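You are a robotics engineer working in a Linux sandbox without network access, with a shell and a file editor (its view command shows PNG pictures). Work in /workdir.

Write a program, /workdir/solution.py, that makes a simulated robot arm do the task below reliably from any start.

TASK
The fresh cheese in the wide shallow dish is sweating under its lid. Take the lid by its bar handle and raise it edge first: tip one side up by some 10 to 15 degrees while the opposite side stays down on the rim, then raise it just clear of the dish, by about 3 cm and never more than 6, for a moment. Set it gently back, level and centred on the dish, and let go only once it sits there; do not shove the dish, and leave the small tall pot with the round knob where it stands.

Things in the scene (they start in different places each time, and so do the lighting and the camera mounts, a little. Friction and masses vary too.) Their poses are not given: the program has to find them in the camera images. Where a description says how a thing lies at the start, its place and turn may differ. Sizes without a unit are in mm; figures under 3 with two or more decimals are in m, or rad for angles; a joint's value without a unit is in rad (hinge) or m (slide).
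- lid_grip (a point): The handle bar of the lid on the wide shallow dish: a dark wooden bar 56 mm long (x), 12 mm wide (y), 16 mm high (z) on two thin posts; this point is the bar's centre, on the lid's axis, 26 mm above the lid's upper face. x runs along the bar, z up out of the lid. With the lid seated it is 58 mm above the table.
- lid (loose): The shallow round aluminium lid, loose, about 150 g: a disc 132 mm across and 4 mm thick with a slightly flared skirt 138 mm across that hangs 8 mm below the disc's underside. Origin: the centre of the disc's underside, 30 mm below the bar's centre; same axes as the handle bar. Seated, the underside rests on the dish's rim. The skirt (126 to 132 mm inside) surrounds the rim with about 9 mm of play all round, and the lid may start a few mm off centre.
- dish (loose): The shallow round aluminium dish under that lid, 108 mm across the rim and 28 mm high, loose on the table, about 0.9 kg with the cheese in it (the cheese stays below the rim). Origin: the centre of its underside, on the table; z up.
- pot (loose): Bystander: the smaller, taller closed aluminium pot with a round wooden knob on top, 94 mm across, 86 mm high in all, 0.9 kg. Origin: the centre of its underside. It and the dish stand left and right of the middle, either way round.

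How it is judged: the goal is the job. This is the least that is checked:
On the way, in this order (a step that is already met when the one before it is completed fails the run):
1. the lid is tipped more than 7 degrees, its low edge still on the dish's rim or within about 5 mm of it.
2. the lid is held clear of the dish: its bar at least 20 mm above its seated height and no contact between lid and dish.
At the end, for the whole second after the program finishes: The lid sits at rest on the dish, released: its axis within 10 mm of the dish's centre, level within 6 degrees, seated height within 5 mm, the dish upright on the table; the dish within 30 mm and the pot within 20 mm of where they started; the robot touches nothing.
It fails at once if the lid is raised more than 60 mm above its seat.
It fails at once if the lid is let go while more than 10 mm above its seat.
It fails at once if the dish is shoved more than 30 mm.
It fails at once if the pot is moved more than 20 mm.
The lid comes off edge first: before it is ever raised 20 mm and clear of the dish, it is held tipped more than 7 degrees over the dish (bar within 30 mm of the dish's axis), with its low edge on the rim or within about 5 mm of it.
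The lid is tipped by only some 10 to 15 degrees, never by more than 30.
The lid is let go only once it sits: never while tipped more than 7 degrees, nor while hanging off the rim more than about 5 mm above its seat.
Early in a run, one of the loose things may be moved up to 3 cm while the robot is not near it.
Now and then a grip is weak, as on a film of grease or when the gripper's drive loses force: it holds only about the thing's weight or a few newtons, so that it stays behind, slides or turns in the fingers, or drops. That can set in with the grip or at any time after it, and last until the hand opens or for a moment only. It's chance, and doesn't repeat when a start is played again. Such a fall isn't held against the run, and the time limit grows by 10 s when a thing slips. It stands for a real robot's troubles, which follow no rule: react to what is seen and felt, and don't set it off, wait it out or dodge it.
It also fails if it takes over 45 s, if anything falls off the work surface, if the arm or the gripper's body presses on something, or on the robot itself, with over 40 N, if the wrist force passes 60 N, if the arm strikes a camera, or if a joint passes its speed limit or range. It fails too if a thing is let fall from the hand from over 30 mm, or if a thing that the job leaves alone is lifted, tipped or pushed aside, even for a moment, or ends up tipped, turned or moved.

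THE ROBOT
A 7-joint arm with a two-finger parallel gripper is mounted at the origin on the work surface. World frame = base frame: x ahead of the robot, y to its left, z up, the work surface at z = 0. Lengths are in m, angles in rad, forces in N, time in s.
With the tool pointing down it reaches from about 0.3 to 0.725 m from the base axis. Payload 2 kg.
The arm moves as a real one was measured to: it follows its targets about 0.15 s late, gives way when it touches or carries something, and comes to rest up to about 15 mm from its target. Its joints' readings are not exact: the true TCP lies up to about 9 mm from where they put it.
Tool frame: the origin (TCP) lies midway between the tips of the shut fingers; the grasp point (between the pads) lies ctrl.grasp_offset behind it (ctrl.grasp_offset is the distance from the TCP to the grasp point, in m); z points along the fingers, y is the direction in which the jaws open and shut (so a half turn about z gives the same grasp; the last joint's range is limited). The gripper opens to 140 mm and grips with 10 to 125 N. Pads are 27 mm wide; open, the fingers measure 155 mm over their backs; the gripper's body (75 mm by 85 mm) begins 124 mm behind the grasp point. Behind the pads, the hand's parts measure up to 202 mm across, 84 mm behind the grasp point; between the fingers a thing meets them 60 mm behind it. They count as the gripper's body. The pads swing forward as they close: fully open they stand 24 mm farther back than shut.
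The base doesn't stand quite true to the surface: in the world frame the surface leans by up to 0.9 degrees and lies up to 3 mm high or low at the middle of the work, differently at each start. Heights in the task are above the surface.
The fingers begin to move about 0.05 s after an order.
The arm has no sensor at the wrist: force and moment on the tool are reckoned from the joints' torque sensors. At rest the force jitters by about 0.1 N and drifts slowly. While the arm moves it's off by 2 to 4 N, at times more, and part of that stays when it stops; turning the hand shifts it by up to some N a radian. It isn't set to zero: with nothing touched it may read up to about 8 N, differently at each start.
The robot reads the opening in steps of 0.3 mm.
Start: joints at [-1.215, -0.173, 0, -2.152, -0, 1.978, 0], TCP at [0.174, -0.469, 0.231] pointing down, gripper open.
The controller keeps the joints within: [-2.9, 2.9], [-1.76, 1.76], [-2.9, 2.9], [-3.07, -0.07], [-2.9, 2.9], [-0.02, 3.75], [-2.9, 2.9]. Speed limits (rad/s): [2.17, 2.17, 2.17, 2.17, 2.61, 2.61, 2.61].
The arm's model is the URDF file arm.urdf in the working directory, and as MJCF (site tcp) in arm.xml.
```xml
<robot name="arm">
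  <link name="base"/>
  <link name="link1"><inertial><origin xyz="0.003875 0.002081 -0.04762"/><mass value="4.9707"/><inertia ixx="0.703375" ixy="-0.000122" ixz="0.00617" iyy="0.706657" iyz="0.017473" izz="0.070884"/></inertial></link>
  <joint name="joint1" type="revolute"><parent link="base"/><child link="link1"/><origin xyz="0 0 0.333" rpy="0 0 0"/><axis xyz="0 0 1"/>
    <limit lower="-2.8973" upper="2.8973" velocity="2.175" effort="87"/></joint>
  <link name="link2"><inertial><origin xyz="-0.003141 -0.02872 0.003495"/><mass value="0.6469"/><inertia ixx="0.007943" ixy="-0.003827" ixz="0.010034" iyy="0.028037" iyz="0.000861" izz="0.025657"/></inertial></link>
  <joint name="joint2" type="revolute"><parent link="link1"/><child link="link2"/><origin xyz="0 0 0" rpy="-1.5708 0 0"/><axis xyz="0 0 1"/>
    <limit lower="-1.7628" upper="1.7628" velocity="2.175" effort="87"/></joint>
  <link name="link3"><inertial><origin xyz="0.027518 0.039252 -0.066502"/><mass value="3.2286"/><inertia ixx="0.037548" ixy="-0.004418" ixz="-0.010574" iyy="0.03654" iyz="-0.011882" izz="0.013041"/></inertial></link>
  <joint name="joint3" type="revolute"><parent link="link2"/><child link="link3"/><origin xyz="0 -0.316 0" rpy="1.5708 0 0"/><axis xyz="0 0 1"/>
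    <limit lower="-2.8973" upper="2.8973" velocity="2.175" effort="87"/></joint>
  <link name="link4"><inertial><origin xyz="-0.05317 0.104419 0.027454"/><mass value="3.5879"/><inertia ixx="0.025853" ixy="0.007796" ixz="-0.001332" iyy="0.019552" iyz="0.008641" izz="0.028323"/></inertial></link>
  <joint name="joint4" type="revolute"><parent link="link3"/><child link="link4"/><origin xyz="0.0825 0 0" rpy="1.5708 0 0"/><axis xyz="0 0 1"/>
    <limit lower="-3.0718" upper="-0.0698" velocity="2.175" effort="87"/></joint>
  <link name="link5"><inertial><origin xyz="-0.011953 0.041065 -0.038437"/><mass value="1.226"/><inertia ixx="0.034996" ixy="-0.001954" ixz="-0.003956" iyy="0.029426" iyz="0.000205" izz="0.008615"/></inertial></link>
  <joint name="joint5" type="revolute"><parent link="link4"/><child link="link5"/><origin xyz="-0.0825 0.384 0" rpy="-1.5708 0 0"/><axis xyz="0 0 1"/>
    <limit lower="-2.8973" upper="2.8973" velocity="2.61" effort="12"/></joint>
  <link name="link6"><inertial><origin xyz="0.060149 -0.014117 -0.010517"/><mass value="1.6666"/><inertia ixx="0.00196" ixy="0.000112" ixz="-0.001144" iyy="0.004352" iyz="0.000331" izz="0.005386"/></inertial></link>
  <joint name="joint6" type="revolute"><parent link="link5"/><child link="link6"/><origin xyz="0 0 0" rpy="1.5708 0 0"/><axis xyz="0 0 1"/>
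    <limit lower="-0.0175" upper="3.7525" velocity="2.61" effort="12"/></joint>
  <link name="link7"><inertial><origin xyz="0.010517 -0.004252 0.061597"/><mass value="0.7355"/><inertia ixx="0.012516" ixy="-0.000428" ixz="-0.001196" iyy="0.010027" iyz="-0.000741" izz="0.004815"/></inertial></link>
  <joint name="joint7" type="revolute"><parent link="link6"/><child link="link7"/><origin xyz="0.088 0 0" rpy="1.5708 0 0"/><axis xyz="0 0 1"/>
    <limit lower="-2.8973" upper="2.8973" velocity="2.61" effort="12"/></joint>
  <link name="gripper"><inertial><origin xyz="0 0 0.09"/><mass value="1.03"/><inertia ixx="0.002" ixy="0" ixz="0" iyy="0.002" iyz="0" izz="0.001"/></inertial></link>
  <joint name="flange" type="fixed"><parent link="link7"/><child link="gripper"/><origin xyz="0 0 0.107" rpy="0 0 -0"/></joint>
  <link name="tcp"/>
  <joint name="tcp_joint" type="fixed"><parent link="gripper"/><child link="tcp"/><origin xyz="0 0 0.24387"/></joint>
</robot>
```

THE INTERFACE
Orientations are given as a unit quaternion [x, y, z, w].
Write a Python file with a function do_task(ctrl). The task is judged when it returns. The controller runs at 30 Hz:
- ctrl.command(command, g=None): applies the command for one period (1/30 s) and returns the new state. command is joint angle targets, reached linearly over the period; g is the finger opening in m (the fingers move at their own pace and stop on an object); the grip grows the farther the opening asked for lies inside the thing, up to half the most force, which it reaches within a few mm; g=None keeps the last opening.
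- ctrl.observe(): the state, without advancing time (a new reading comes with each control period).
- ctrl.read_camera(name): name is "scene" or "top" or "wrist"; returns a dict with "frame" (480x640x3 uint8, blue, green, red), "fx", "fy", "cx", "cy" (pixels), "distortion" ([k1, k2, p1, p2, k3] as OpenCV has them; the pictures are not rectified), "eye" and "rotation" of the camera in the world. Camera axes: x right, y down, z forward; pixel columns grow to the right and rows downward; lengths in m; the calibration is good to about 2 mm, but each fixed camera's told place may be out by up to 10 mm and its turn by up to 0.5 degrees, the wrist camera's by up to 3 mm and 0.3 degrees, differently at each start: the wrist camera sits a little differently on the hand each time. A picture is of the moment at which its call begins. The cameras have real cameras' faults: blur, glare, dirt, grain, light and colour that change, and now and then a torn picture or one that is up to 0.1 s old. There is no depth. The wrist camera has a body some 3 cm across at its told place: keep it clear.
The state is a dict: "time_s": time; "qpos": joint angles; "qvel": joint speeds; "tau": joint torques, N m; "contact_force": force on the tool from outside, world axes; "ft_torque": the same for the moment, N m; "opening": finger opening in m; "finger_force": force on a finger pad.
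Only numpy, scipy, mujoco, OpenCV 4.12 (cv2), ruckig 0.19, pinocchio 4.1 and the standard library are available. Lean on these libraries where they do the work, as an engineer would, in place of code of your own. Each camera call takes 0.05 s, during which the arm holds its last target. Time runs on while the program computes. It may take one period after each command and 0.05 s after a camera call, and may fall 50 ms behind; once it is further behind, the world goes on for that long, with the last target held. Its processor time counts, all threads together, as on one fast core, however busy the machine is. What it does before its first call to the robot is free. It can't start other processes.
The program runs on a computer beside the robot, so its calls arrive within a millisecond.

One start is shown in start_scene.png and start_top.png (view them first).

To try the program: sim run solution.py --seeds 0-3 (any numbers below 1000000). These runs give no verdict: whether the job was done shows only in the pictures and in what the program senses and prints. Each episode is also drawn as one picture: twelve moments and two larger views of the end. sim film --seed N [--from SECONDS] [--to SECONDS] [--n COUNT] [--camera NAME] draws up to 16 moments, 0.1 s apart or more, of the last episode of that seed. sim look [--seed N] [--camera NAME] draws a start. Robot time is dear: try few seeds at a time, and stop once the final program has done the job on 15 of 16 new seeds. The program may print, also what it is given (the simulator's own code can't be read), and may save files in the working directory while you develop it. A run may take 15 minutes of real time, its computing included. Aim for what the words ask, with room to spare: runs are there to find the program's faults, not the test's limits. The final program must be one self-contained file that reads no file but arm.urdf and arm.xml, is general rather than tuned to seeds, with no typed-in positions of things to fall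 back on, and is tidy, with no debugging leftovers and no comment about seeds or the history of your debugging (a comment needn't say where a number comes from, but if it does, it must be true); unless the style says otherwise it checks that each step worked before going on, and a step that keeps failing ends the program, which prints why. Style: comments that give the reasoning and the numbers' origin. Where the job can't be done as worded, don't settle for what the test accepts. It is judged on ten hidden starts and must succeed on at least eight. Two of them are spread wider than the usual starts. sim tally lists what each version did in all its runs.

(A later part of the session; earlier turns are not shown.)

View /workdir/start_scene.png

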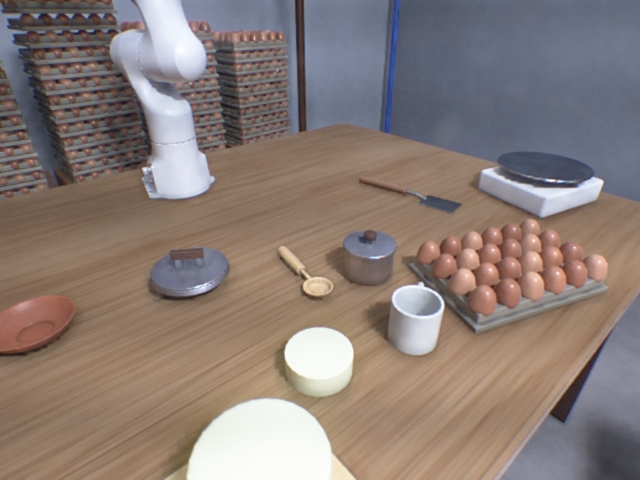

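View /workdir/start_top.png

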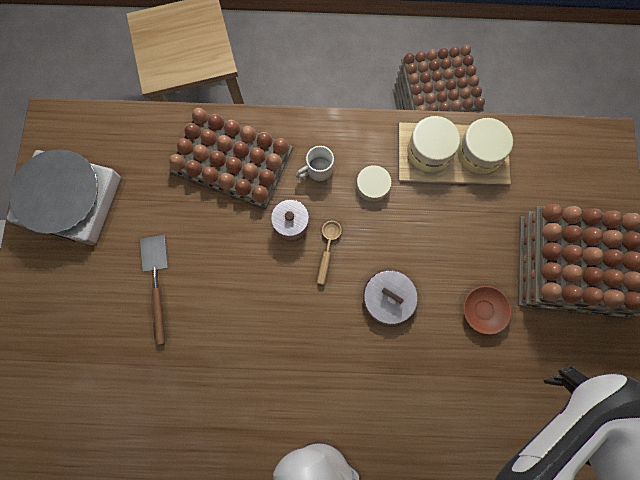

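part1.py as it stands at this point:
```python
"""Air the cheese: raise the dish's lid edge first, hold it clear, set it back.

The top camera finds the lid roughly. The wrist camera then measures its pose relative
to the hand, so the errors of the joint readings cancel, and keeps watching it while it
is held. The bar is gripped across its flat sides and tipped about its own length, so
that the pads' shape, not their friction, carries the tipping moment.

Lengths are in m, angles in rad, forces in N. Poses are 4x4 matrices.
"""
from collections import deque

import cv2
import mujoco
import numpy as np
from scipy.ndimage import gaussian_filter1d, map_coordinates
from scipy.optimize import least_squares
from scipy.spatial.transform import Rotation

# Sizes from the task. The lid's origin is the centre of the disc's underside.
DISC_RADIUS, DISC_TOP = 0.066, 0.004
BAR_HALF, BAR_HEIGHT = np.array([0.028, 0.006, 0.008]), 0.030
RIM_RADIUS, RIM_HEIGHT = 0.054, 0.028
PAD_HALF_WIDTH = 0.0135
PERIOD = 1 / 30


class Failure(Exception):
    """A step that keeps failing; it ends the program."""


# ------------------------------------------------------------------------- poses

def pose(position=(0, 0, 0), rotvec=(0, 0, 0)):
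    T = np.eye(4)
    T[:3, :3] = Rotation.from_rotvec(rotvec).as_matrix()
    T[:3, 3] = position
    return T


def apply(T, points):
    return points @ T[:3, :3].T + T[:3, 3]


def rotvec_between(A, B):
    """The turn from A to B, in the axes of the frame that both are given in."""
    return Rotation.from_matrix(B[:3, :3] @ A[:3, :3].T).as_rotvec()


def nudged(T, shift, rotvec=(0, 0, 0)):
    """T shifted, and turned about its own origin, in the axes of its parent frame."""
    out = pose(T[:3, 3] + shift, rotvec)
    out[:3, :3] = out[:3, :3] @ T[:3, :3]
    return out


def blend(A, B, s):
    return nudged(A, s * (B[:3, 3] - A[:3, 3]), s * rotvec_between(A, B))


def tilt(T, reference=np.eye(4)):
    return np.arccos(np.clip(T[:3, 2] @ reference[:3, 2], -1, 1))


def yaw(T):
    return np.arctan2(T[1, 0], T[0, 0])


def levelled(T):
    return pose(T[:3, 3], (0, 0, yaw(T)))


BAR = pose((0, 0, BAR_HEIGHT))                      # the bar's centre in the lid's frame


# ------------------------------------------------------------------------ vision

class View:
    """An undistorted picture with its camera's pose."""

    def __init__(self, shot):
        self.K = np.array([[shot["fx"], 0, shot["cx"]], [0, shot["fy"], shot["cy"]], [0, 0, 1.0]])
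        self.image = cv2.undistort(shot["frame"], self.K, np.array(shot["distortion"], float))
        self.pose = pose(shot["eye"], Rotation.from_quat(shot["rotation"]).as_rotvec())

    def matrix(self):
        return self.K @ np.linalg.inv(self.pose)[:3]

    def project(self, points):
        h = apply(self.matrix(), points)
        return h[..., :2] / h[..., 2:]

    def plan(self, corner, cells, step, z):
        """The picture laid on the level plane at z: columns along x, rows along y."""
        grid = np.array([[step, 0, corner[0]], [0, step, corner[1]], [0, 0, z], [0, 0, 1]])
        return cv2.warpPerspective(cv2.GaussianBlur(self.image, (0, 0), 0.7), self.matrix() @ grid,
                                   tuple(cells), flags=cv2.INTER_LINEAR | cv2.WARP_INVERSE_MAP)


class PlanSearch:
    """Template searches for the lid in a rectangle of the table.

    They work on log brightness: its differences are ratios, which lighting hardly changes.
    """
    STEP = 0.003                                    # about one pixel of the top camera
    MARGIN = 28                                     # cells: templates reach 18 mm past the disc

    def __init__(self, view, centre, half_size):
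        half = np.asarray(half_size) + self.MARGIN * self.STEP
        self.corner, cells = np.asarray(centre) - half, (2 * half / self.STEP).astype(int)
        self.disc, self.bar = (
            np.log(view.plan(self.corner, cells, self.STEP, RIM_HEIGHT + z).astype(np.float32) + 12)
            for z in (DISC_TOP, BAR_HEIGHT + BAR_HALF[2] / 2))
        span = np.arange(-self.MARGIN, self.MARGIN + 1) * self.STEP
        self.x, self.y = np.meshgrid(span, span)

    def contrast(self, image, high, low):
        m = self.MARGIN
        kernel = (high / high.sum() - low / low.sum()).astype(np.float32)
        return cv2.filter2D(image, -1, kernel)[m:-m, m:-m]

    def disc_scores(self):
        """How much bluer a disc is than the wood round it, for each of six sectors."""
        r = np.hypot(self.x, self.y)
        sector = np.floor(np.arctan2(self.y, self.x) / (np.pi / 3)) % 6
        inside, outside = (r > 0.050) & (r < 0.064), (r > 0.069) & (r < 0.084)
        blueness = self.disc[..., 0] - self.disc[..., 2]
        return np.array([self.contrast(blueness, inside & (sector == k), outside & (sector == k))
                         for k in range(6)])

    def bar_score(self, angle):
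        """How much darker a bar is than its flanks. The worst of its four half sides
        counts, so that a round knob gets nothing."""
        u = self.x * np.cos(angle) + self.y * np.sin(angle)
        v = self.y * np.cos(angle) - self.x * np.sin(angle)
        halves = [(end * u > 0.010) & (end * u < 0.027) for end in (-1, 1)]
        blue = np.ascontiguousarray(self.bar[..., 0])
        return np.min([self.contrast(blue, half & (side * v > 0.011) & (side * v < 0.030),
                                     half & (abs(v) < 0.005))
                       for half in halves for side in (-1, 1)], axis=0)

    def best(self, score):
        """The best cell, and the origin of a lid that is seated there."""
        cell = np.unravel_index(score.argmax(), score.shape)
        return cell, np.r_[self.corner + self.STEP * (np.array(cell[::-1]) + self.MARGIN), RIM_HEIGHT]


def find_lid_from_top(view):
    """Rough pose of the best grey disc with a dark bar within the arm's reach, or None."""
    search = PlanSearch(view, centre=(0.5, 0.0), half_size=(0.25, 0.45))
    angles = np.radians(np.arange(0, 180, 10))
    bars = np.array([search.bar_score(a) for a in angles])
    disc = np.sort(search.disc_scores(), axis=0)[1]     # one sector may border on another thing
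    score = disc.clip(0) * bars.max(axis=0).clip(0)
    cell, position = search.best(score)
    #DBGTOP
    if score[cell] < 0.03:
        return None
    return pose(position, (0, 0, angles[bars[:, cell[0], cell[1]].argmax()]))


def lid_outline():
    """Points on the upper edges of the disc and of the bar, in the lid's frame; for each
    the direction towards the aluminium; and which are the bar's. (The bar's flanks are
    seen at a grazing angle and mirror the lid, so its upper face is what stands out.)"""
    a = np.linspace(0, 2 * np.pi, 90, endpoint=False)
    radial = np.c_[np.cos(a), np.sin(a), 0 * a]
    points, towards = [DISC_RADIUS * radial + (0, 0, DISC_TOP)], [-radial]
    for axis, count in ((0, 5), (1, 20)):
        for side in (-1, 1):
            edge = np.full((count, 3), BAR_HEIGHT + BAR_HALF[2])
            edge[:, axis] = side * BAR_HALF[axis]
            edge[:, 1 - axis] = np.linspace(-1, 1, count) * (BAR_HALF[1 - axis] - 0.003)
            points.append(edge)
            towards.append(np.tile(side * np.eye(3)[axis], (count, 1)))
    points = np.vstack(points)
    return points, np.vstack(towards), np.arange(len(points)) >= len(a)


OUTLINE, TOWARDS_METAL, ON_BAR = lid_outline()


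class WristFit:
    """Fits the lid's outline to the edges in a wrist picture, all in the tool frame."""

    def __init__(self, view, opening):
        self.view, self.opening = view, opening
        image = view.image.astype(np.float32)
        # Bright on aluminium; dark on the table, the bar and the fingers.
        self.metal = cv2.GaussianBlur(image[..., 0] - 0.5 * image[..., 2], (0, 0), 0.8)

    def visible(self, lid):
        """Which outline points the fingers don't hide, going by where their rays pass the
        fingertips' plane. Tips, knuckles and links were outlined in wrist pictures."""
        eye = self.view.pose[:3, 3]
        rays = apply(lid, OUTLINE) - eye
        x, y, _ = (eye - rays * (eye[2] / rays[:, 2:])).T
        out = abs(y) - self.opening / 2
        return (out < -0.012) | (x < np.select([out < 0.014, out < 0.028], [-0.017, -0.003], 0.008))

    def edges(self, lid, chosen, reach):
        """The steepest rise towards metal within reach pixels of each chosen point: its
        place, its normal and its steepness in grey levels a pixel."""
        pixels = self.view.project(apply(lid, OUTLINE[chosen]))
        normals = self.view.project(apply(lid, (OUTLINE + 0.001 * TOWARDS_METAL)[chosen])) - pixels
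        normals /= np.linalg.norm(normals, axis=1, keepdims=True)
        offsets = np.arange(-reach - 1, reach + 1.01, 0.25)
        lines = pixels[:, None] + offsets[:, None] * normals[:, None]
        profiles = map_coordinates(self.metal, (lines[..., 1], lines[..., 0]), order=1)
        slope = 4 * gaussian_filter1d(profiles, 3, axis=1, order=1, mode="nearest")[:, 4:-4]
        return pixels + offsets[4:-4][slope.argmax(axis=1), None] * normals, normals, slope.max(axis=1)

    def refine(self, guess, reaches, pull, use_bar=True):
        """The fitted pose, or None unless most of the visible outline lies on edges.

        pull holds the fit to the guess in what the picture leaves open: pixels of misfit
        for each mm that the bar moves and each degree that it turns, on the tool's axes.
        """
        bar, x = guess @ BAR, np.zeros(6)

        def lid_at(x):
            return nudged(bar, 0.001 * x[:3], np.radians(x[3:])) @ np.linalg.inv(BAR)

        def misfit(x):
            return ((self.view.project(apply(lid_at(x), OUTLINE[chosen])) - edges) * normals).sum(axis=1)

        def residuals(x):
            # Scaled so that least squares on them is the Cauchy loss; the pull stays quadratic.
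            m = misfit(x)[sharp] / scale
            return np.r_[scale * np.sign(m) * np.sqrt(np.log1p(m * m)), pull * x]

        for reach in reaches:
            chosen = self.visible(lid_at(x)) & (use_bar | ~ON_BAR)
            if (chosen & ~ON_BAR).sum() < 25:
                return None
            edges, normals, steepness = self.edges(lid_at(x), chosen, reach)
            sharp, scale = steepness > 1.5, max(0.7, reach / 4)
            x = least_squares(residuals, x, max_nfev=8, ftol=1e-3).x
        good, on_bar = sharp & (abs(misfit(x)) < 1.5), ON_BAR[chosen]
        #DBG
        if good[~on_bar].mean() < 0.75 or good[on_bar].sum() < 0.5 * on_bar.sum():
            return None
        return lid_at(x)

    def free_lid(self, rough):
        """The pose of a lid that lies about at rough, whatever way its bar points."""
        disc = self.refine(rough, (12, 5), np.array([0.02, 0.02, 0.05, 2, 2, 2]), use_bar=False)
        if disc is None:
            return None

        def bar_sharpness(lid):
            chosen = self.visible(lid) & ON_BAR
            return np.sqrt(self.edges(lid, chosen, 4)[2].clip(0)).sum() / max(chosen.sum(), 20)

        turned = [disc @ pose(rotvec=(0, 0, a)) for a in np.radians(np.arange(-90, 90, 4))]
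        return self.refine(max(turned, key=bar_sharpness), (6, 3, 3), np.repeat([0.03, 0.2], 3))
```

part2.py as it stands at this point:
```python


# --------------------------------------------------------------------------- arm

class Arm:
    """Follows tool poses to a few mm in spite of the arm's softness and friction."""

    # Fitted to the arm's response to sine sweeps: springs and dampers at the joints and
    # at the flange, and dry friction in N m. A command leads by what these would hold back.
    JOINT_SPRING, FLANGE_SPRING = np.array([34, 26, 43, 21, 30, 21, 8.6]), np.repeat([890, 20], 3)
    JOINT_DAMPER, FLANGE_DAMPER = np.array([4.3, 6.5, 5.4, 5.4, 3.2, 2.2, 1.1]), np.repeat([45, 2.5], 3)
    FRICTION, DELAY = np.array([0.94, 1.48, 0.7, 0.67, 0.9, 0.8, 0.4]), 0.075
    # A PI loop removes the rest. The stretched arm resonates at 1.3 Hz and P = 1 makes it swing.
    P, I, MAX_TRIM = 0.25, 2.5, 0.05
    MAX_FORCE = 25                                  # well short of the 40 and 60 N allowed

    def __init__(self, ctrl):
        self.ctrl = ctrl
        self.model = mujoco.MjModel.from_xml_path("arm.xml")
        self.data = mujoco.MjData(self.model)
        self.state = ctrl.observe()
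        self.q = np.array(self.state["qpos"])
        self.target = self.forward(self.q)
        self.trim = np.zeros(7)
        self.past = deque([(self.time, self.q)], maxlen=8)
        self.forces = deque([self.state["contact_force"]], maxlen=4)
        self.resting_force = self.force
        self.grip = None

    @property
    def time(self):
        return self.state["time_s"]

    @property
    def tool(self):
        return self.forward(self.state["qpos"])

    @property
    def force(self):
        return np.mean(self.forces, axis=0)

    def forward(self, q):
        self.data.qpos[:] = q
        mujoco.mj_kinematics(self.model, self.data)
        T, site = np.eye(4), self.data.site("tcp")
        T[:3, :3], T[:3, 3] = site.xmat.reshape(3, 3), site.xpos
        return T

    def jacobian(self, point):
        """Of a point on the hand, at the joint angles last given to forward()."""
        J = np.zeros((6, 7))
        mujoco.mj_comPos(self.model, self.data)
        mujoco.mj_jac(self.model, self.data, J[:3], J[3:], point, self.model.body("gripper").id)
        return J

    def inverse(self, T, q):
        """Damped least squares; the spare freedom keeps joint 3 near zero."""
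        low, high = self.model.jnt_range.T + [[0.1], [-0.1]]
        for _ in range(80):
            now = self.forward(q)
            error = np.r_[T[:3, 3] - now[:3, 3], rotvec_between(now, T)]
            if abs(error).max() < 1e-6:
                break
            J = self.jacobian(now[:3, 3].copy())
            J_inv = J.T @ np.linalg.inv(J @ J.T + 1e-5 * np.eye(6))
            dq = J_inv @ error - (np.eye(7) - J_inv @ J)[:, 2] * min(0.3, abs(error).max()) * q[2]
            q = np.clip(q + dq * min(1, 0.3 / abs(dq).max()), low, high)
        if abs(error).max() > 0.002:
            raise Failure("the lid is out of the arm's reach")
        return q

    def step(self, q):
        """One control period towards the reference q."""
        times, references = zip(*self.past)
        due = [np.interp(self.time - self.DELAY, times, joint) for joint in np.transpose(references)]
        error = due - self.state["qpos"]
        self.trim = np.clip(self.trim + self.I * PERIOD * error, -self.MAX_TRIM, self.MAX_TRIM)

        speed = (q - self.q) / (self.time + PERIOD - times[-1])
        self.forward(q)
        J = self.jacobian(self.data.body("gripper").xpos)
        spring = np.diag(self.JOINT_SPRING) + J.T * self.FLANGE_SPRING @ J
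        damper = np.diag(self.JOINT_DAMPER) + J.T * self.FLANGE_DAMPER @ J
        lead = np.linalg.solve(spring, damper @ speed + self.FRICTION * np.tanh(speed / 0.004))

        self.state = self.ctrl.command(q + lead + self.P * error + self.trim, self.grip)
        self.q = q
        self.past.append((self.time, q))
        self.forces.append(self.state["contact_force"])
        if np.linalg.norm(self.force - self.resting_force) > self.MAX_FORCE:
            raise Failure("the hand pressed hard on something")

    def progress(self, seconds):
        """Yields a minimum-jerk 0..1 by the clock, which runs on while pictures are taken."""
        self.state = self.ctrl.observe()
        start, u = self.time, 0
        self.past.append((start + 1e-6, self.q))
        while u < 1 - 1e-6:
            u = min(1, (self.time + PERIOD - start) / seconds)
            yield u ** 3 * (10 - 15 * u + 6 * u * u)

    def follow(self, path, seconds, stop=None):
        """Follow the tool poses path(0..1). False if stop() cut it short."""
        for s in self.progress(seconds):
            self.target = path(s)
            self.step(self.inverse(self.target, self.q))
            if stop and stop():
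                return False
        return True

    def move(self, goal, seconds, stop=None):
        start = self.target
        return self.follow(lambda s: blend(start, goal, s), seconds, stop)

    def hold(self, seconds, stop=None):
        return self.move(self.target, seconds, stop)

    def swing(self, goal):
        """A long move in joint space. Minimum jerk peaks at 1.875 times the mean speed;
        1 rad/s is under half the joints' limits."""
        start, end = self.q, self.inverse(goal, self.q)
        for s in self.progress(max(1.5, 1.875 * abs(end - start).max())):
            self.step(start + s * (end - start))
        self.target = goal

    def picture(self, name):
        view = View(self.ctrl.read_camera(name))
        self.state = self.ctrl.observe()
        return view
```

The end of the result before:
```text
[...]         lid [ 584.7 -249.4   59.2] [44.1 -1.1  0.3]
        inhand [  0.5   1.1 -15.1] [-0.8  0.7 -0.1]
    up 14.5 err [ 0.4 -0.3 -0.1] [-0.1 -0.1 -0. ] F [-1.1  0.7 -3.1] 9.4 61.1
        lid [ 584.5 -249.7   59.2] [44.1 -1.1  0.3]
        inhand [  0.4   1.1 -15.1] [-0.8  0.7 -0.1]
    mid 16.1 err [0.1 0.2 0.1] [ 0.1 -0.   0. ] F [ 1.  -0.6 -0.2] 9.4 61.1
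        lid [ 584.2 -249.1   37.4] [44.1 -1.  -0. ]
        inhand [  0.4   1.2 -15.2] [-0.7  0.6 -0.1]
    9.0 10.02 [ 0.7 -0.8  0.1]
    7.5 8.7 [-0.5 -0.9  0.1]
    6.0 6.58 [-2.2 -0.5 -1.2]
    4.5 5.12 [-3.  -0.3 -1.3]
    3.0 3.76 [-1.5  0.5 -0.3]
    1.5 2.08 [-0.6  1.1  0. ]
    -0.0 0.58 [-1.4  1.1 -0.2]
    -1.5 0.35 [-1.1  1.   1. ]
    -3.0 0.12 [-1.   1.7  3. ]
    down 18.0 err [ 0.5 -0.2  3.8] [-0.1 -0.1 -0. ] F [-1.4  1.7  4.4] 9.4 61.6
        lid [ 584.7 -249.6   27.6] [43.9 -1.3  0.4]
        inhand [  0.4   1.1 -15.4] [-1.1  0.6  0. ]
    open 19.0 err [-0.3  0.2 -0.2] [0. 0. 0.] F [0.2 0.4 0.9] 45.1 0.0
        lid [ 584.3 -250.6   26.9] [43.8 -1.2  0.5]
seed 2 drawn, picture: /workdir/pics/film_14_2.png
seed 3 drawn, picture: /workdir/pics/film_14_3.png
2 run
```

```bash
cd /workdir; cat > sc.py <<'E'
import glob,pickle
exec(open('part1.py').read())
rows=[]
for f in sorted(glob.glob('d/p2*')):
    D=pickle.load(open(f,'rb')); S=[p for p in D['pics'] if p[0]=='scene']; row=[]
    v=View(S[2][2]); u=v.project(D['L'][:3,3]+[0,0,.01]); im=cv2.resize(cv2.getRectSubPix(v.image,(120,120),tuple(map(float,u))),None,fx=5,fy=5,interpolation=cv2.INTER_CUBIC)
    o=im.copy(); a=np.linspace(0,6.28,60)
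    for r,z,c in((.054,0,(0,255,0)),(.054,-.028,(0,255,255)),(.066,.036,(0,0,255)),(.069,.024,(255,0,0))):
        for p in v.project(D['L'][:3,3]+np.c_[r*np.cos(a),r*np.sin(a),z+0*a]): cv2.circle(o,tuple(((p-u)*5+299.5).round().astype(int)),1,c,-1)
    rows.append(np.vstack([im,o]))
cv2.imwrite('m.png',np.hstack(rows))
E
python sc.py
```

View /workdir/m.png

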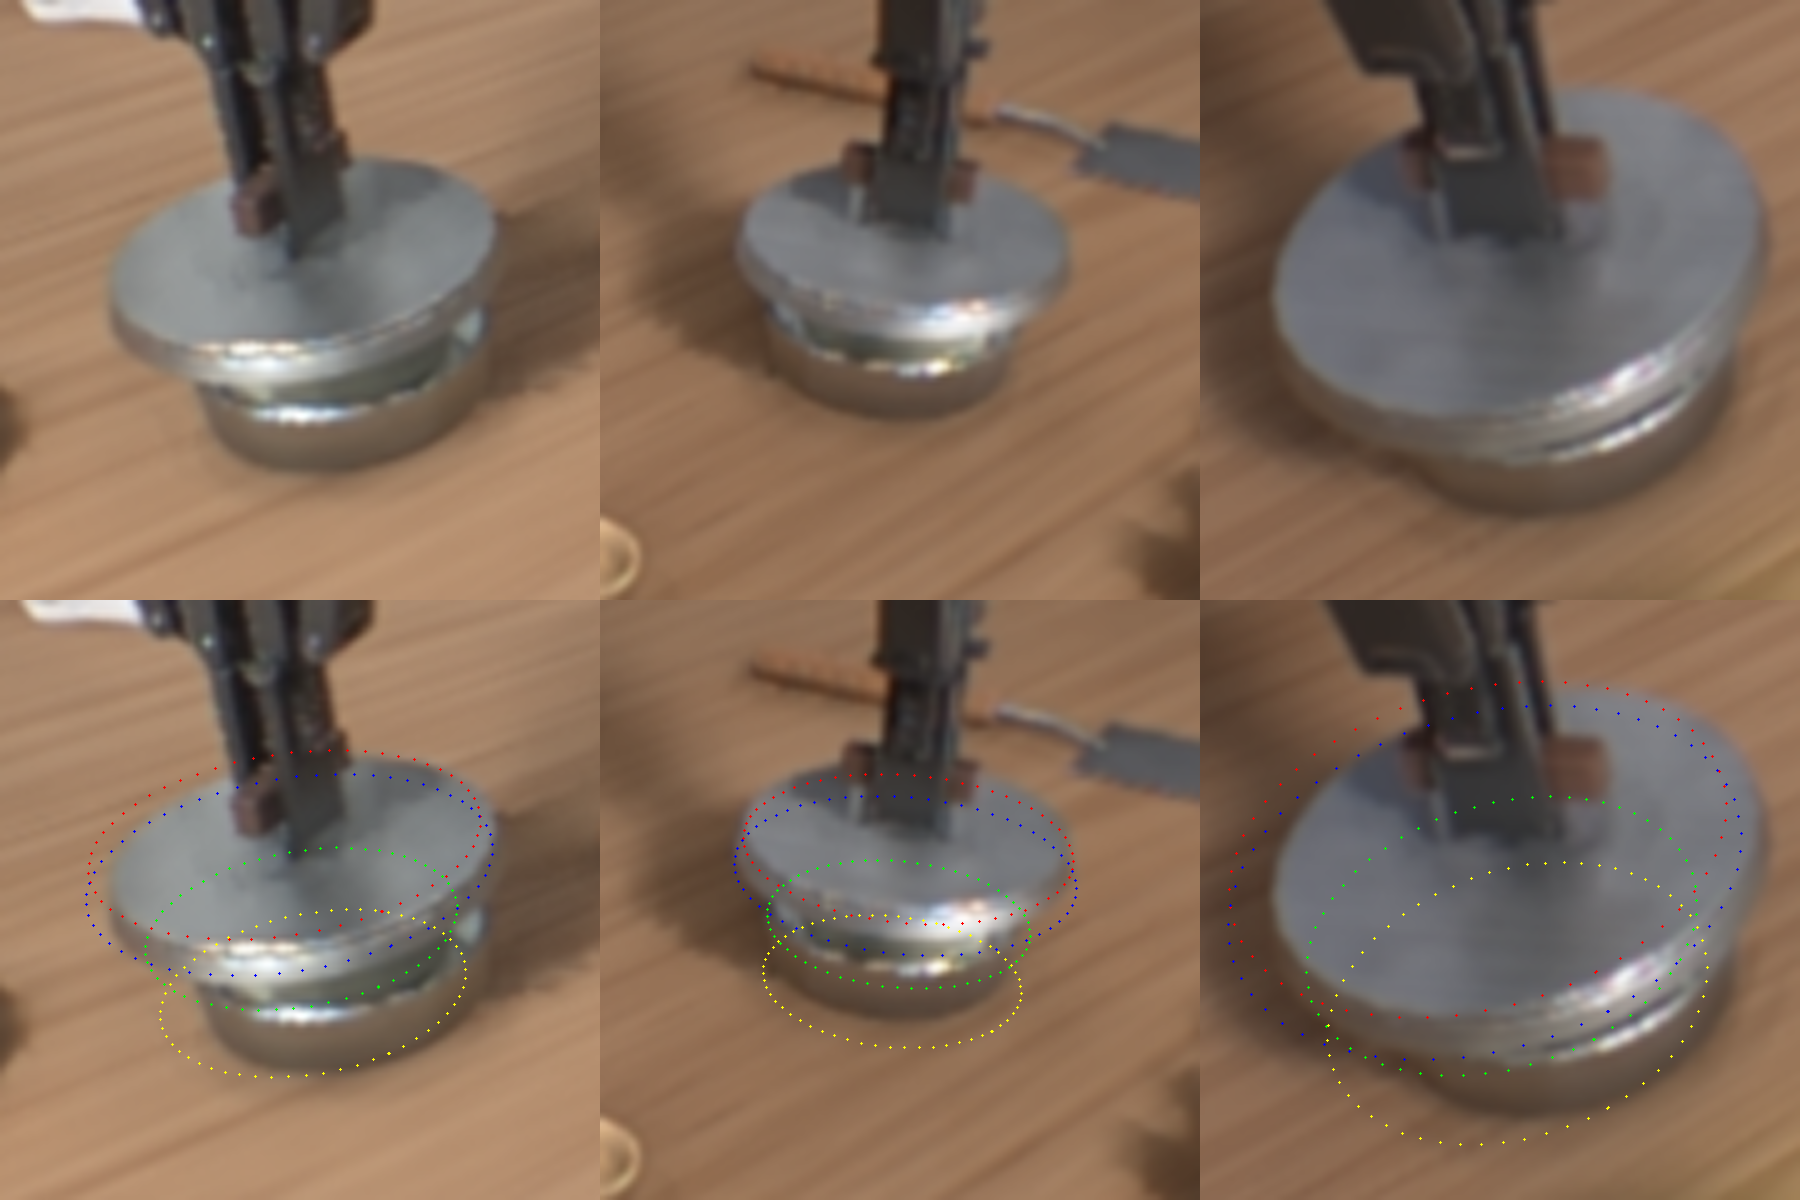

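```bash
cd /workdir; python - <<'E'
s=open('part1.py').read()
a=s.index('def find_lid_from_top'); b=s.index('def lid_outline')
s=s[:a]+'''def lid_candidates(view):
    """Rough poses of up to three grey discs with a dark bar in the arm's reach, best first."""
    search = PlanSearch(view, centre=(0.5, 0.0), half_size=(0.25, 0.45))
    angles = np.radians(np.arange(0, 180, 10))
    bars = np.array([search.bar_score(a) for a in angles])
    disc = np.sort(search.disc_scores(), axis=0)[1]     # one sector may border on another thing
    score = disc.clip(0) * bars.max(axis=0).clip(0)
    found = []
    while len(found) < 3 and score.max() > 0.02:
        (row, col), position = search.best(score)
        #DBGTOP
        if 0.25 < np.hypot(*position[:2]) < 0.78:       # the reach, and 5 cm for error and moves
            found.append(pose(position, (0, 0, angles[bars[:, row, col].argmax()])))
        cv2.circle(score, (int(col), int(row)), round(DISC_RADIUS / search.STEP), 0, -1)
    return found


'''+s[b:]
s=s.replace('''        return self.refine(max(turned, key=bar_sharpness), (6, 3, 3), np.repeat([0.03, 0.2], 3))
''','''        return self.refine(max(turned, key=bar_sharpness), (6, 3, 3), np.repeat([0.03, 0.2], 3))

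    def held_lid(self, guess):
        """The pose of a lid in the fingers. Between the pads it can slide, and turn about
        y, more easily than turn about x or z."""
        return self.refine(guess, (10, 4, 3), np.array([0.03, 0.03, 0.03, 0.3, 0.15, 0.5]))
''')
s=s.replace('np.array([0.02, 0.02, 0.05, 2, 2, 2])','np.array([0.02, 0.02, 0.05, 0.6, 0.6, 2])')
s=s.replace("import numpy as np\n","import numpy as np\nfrom numpy.linalg import inv, norm\n").replace('np.linalg.inv','inv').replace('np.linalg.norm','norm')
open('part1.py','w').write(s)
s=open('part2.py').read().replace('np.linalg.inv','inv').replace('np.linalg.norm','norm'); open('part2.py','w').write(s)
E
cat > part3.py <<'E'


# --------------------------------------------------------------------------- job

TIP_ANGLE = np.radians(12.5)                        # the middle of the 10 to 15 degrees asked for
LIFT = 0.031                                        # "about 3 cm"; the skirt clears the rim at 8 mm
# Heights of the fingertips over the lid's origin. The swing keeps the height of the start,
# over everything on the table. Gripping, the pads reach 7 mm past the bar's lower edge and
# stay 11 mm above the disc, which covers the wrist camera's error in depth.
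SWING_HEIGHT, LOOK_HEIGHT, GRIP_HEIGHT = 0.2, 0.07, 0.015
OPEN = 0.05                                         # 19 mm of room on each side of the bar
ATTEMPTS = 4


def hand_over(lid, height):
    return lid @ pose((0, 0, height), (np.pi, 0, 0))


def raised(T, height):
    return nudged(T, (0, 0, height))


class Job:
    def __init__(self, ctrl):
        self.arm = Arm(ctrl)
        self.arm.grip = OPEN
        # Taken at rest and kept: a lid in the hand is then measured right even in a late picture.
        self.mount = inv(self.arm.tool) @ self.arm.picture("wrist").pose
        # The lid's pose on the dish. The lid hides the dish from above, so the place where it
        # first sat, at most a few mm off, stands for the dish's centre.
        self.seat = None
        self.held = None                            # the lid's pose in the tool frame
        self.next_check = 0.0

    def say(self, text):
        print(f"{self.arm.time:5.1f} s  {text}")

    # ----- what is seen and felt

    def survey(self, near):
        """Pose of the free lid within 7 cm of near, or None. A few pictures are tried, as
        one may be torn or blurred."""
        for _ in range(4):
            view, tool = self.arm.picture("wrist"), self.arm.tool
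            search = PlanSearch(view, near[:2, 3], (0.07, 0.07))
            rough = pose(search.best(search.disc_scores().mean(axis=0))[1], (0, 0, yaw(near)))
            view.pose = self.mount
            lid = WristFit(view, self.arm.state["opening"]).free_lid(inv(tool) @ rough)
            if lid is not None:
                return tool @ lid
            self.arm.hold(0.1)
        return None

    def must_see(self, near):
        lid = self.survey(near)
        if lid is None:
            raise Failure("the wrist camera can't make out the lid")
        return lid

    def glance(self):
        """The lid's pose in the tool frame from one picture, or None. If it isn't where it
        was in the hand, it may have stayed on its seat or fallen back there."""
        view = self.arm.picture("wrist")
        view.pose = self.mount
        fit = WristFit(view, self.arm.state["opening"])
        lid = fit.held_lid(self.held)
        return lid if lid is not None else fit.held_lid(inv(self.arm.tool) @ self.seat)

    def measure_held(self):
        """Update the lid's pose in the hand; returns its pose in the world, or None."""
        for _ in range(4):
            seen = self.glance()
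            if seen is not None:
                self.held = seen
                return self.arm.tool @ seen
        return None

    def empty(self):
        return self.arm.state["opening"] < 0.005    # gripping the bar it reads about 10 mm

    def limp(self):
        return self.arm.state["finger_force"] < 8   # a sound grip reads about 60 N

    def slipping(self):
        """Asked every period while the lid is on its way up or held up."""
        if self.empty() or self.limp():
            return True
        if self.arm.time < self.next_check:
            return False
        self.next_check = self.arm.time + 0.4
        for _ in range(2):                          # it takes two pictures to believe it
            seen = self.glance()
            # A steady lid reads the same to about 0.5 mm and 1.5 degrees.
            if (seen is not None and norm(((seen - self.held) @ BAR)[:3, 3]) < 0.003
                    and norm(rotvec_between(self.held, seen)) < np.radians(4)):
                return False
        return seen is not None

    def pressing(self, newtons):
        """A test for an upward force of more than newtons over the present reading."""
        before = self.arm.force[2]
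        return lambda: self.arm.force[2] - before > newtons

    def off_centre(self, lid):
        return norm((lid - self.seat)[:2, 3])

    def height(self, lid):
        return lid[2, 3] - self.seat[2, 3]

    def sits(self, lid):
        """A skirt that is caught on the rim leaves the lid 4 mm high and 4 degrees askew.
        The skirt's play of 9 mm, from a start a few mm off, bounds the offset."""
        return (abs(self.height(lid)) < 0.0027 and tilt(lid, self.seat) < np.radians(3.5)
                and self.off_centre(lid) < 0.013)

    # ----- steps

    def approach(self):
        """Find the lid, bring the hand over it and note its seat."""
        arm = self.arm
        for _ in range(3):
            candidates = lid_candidates(arm.picture("top"))
            if candidates:
                break
        for rough in candidates:
            # Of the two equal grasps take the one with the last joint nearer its middle.
            bearing = np.arctan2(rough[1, 3], rough[0, 3])
            turn = bearing + (yaw(rough) - bearing + np.pi / 2) % np.pi - np.pi / 2
            rough = pose(rough[:3, 3], (0, 0, turn))
            arm.swing(hand_over(rough, SWING_HEIGHT))
            arm.hold(0.3)
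            lid = self.survey(rough)
            if lid is not None:
                arm.move(hand_over(levelled(lid), LOOK_HEIGHT), 1.3)
                arm.hold(0.3)
                self.seat = self.must_see(lid)
                self.say(f"lid found at {np.round(self.seat[:3, 3], 3)}")
                return self.seat
        raise Failure("no lid with a bar handle was found")

    def take(self, lid):
        """Grip the bar of the lid seen at this pose. True if the grip is sound."""
        arm, seated = self.arm, self.sits(lid)
        # The camera tells tilt to about 2 degrees, so a seated lid is better taken as level.
        goal = hand_over(levelled(lid) if seated else lid, GRIP_HEIGHT)
        if not arm.move(goal, 1.3, stop=self.pressing(10)):
            self.say("the fingers met something on the way down")
            return False
        arm.hold(0.3)
        lid = self.must_see(lid)
        if self.held is None:                       # untouched so far: the closest view is the best
            self.seat = lid
        goal = hand_over(levelled(lid) if seated else lid, GRIP_HEIGHT)
        if norm((goal - arm.tool)[:3, 3]) > 0.002:
            arm.move(goal, 0.5)
            arm.hold(0.2)
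        for opening in np.linspace(OPEN, 0, 18):    # slowly, so that the light lid isn't knocked
            arm.grip = opening
            arm.hold(PERIOD)
        arm.hold(0.4)
        self.held = inv(arm.tool) @ lid
        lid = self.measure_held()
        if lid is None or self.empty() or self.limp() or arm.state["opening"] > 0.016:
            self.say("the grip isn't sound")
            return False
        # Level is what a seated lid measures in this very grip, so the camera's bias cancels.
        self.seat = pose(self.seat[:3, 3])
        self.seat[:3, :3] = (lid if self.sits(lid) else levelled(lid))[:3, :3]
        return True

    def tip(self):
        """Hinge the lid on the rim, about an axis along the bar. True if it is seen tipped."""
        arm, start = self.arm, self.arm.target
        # The hand leans over the low side. Lean it towards the middle of the arm's reach.
        place = self.seat[:2, 3]
        side = np.copysign(1, (self.seat[:2, 1] @ place) * (0.5 - norm(place)))
        hinge = levelled(self.seat) @ pose((0, side * RIM_RADIUS, 0))

        def path(s):
            # Aimed 1 mm low, the soft arm keeps the edge on the rim with about 2 N.
            return hinge @ pose((0, 0, -0.001 * s), (-side * s * TIP_ANGLE, 0, 0)) @ inv(hinge) @ start

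        if not (arm.follow(path, 2.3, self.slipping) and arm.hold(0.4, self.slipping)):
            self.say("the grip gave way while tipping")
            return False
        lid = self.measure_held()
        if lid is None:
            self.say("the tipped lid can't be seen")
            return False
        angle = np.degrees(tilt(lid, self.seat))
        gap = (inv(self.seat) @ lid @ pose((0, side * RIM_RADIUS, 0)))[2, 3]
        self.say(f"tipped {angle:.1f} degrees, low edge {gap * 1000:+.1f} mm from the rim")
        return 9.5 < angle < 16 and gap < 0.003

    def carry(self, lid, seconds, stop):
        return self.arm.move(lid @ inv(self.held), seconds, stop)

    def lift(self):
        """Raise the tipped lid clear and hold it there. It comes level over its seat on the
        way, so that it would fall back onto the dish if the grip failed."""
        if not (self.carry(raised(self.seat, LIFT), 2.2, self.slipping)
                and self.arm.hold(0.8, self.slipping)):
            self.say("the grip gave way while lifting")
            return False
        lid = self.measure_held()
        if lid is None:
            self.say("the raised lid can't be seen")
            return False
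        self.say(f"held {self.height(lid) * 1000:.1f} mm above its seat")
        return self.height(lid) > 0.025

    def set_down(self):
        """Lower the lid until it sits, or until it turns out to have left the hand."""
        arm = self.arm

        def lower(height, seconds, newtons):
            pressing = self.pressing(newtons)
            self.carry(raised(self.seat, height), seconds, lambda: self.empty() or pressing())

        for _ in range(3):
            lid = self.measure_held()
            if self.empty():
                return
            if lid is None:
                lid = arm.tool @ self.held
            if not self.sits(lid):
                if self.off_centre(lid) > 0.006:    # get the skirt over the rim before centring
                    self.carry(raised(lid, max(0, 0.014 - self.height(lid))), 0.7, self.empty)
                    lower(0.014, 1.0, 10)
                lower(0.006, 1.2, 10)
                self.measure_held()
            # The force reading wanders by up to 4 N, too much to feel the lid's 1.5 N go.
            # Creeping 3 mm past the seat makes sure of contact, with some 4 N.
            if not self.empty():
                lower(-0.003, 1.3, 7)
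                arm.hold(0.15)
            lid = self.measure_held()
            if self.empty() or (lid is not None and self.sits(lid)):
                return
            self.say("the lid doesn't sit yet")
        raise Failure("the lid can't be brought to sit on the dish, so it isn't let go")

    def let_go(self):
        """Open, back off and return the lid's pose."""
        arm = self.arm
        arm.move(arm.tool, 0.2)                     # stop pressing, or the hand would spring down
        arm.grip = OPEN
        arm.hold(0.5)
        if arm.state["opening"] < 0.03:
            arm.hold(1.0)
            if arm.state["opening"] < 0.03:
                raise Failure("the fingers don't open")
        arm.move(hand_over(levelled(self.seat), LOOK_HEIGHT), 1.1)
        arm.hold(0.3)
        return self.must_see(self.seat)

    def run(self):
        lid, aired = self.approach(), False
        for _ in range(ATTEMPTS):
            if self.take(lid):
                if aired or not self.sits(lid):     # after a fall: put it straight first
                    self.carry(raised(self.arm.tool @ self.held, 0.005), 0.5, self.empty)
                    self.set_down()
                if not aired and not self.empty():
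                    aired = self.tip() and self.lift()
                    self.set_down()
            lid = self.let_go()
            offset = self.off_centre(lid)
            self.say(f"let go {offset * 1000:.1f} mm from where it first sat, "
                     f"{self.height(lid) * 1000:+.1f} mm in height, "
                     f"{np.degrees(tilt(lid, self.seat)):.1f} degrees from level")
            # Centring it once more takes 10 s, which the 45 s must still have room for.
            if aired and self.sits(lid) and (offset < 0.004 or self.arm.time > 33):
                return
        raise Failure(f"the lid wasn't aired and seated in {ATTEMPTS} attempts")


def do_task(ctrl):
    job = Job(ctrl)
    try:
        job.run()
        job.say("done")
    except Failure as reason:
        job.say(f"stopped: {reason}")
E
cat > build.sh <<'E'
cat part1.py part2.py part3.py | grep -v '#DBG' > solution.py
E
sh build.sh
for s in $(seq 100 139); do sim look --seed $s --camera top; done | sed 's/picture: //' > looks.txt
cat > tt.py <<'E'
import glob,pickle
src=open('part1.py').read().replace('#DBGTOP','SC.append(round(float(score.max()),3))'); exec(src)
D=pickle.load(open(sorted(glob.glob('d/p0*'))[1],'rb'))['top']; T=[]
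for f in open('looks.txt').read().split():
    D['frame']=cv2.imread(f); v=View(D); SC=[]; C=lid_candidates(v); print(f[-11:],SC,C[0][:2,3].round(2))
    im=v.image.copy()
    for c,col in zip(C,((0,255,0),(0,0,255))): cv2.circle(im,tuple(v.project(c[:3,3]).astype(int)),32,col,2)
    T.append(cv2.resize(im[110:370,130:520],(240,160)))
cv2.imwrite('m.png',np.vstack([np.hstack(T[i:i+8]) for i in range(0,40,8)]))
E
python tt.py
```

View /workdir/m.png

```text
/look_8.png [0.324, 0.034] [0.63 0.06]
/look_9.png [0.208] [ 0.55 -0.02]
look_10.png [0.303] [0.63 0.28]
look_11.png [0.323] [ 0.55 -0.27]
look_12.png [0.206] [0.68 0.14]
look_13.png [0.283] [0.65 0.22]
look_14.png [0.352] [ 0.49 -0.25]
look_15.png [0.313] [0.58 0.07]
look_16.png [0.211] [0.56 0.07]
look_17.png [0.293] [ 0.47 -0.18]
look_18.png [0.208, 0.02] [ 0.4  -0.24]
look_19.png [0.337] [0.56 0.04]
look_20.png [0.344] [0.49 0.09]
look_21.png [0.298] [0.58 0.12]
look_22.png [0.252] [ 0.6  -0.21]
look_23.png [0.239] [ 0.48 -0.3 ]
look_24.png [0.13] [0.59 0.27]
look_25.png [0.45, 0.053] [ 0.64 -0.02]
look_26.png [0.178] [ 0.6  -0.28]
look_27.png [0.175] [0.66 0.18]
look_28.png [0.221] [0.71 0.13]
look_29.png [0.293, 0.032, 0.024] [0.44 0.22]
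look_30.png [0.26] [0.58 0.07]
look_31.png [0.066] [ 0.58 -0.08]
look_32.png [0.332] [ 0.64 -0.04]
look_33.png [0.127] [0.69 0.14]
look_34.png [0.182] [0.57 0.32]
look_35.png [0.231] [0.5 0.2]
look_36.png [0.35] [ 0.55 -0.27]
look_37.png [0.333] [ 0.52 -0.22]
look_38.png [0.357, 0.026] [ 0.47 -0.21]
look_39.png [0.367] [0.63 0.18]
look_40.png [0.499] [ 0.46 -0.17]
look_41.png [0.21] [0.53 0.21]
look_42.png [0.299] [ 0.48 -0.05]
look_43.png [0.312] [0.58 0.21]
look_44.png [0.266] [0.5  0.14]
look_45.png [0.241] [0.61 0.09]
look_46.png [0.345] [0.51 0.21]
look_47.png [0.219] [0.45 0.27]
```

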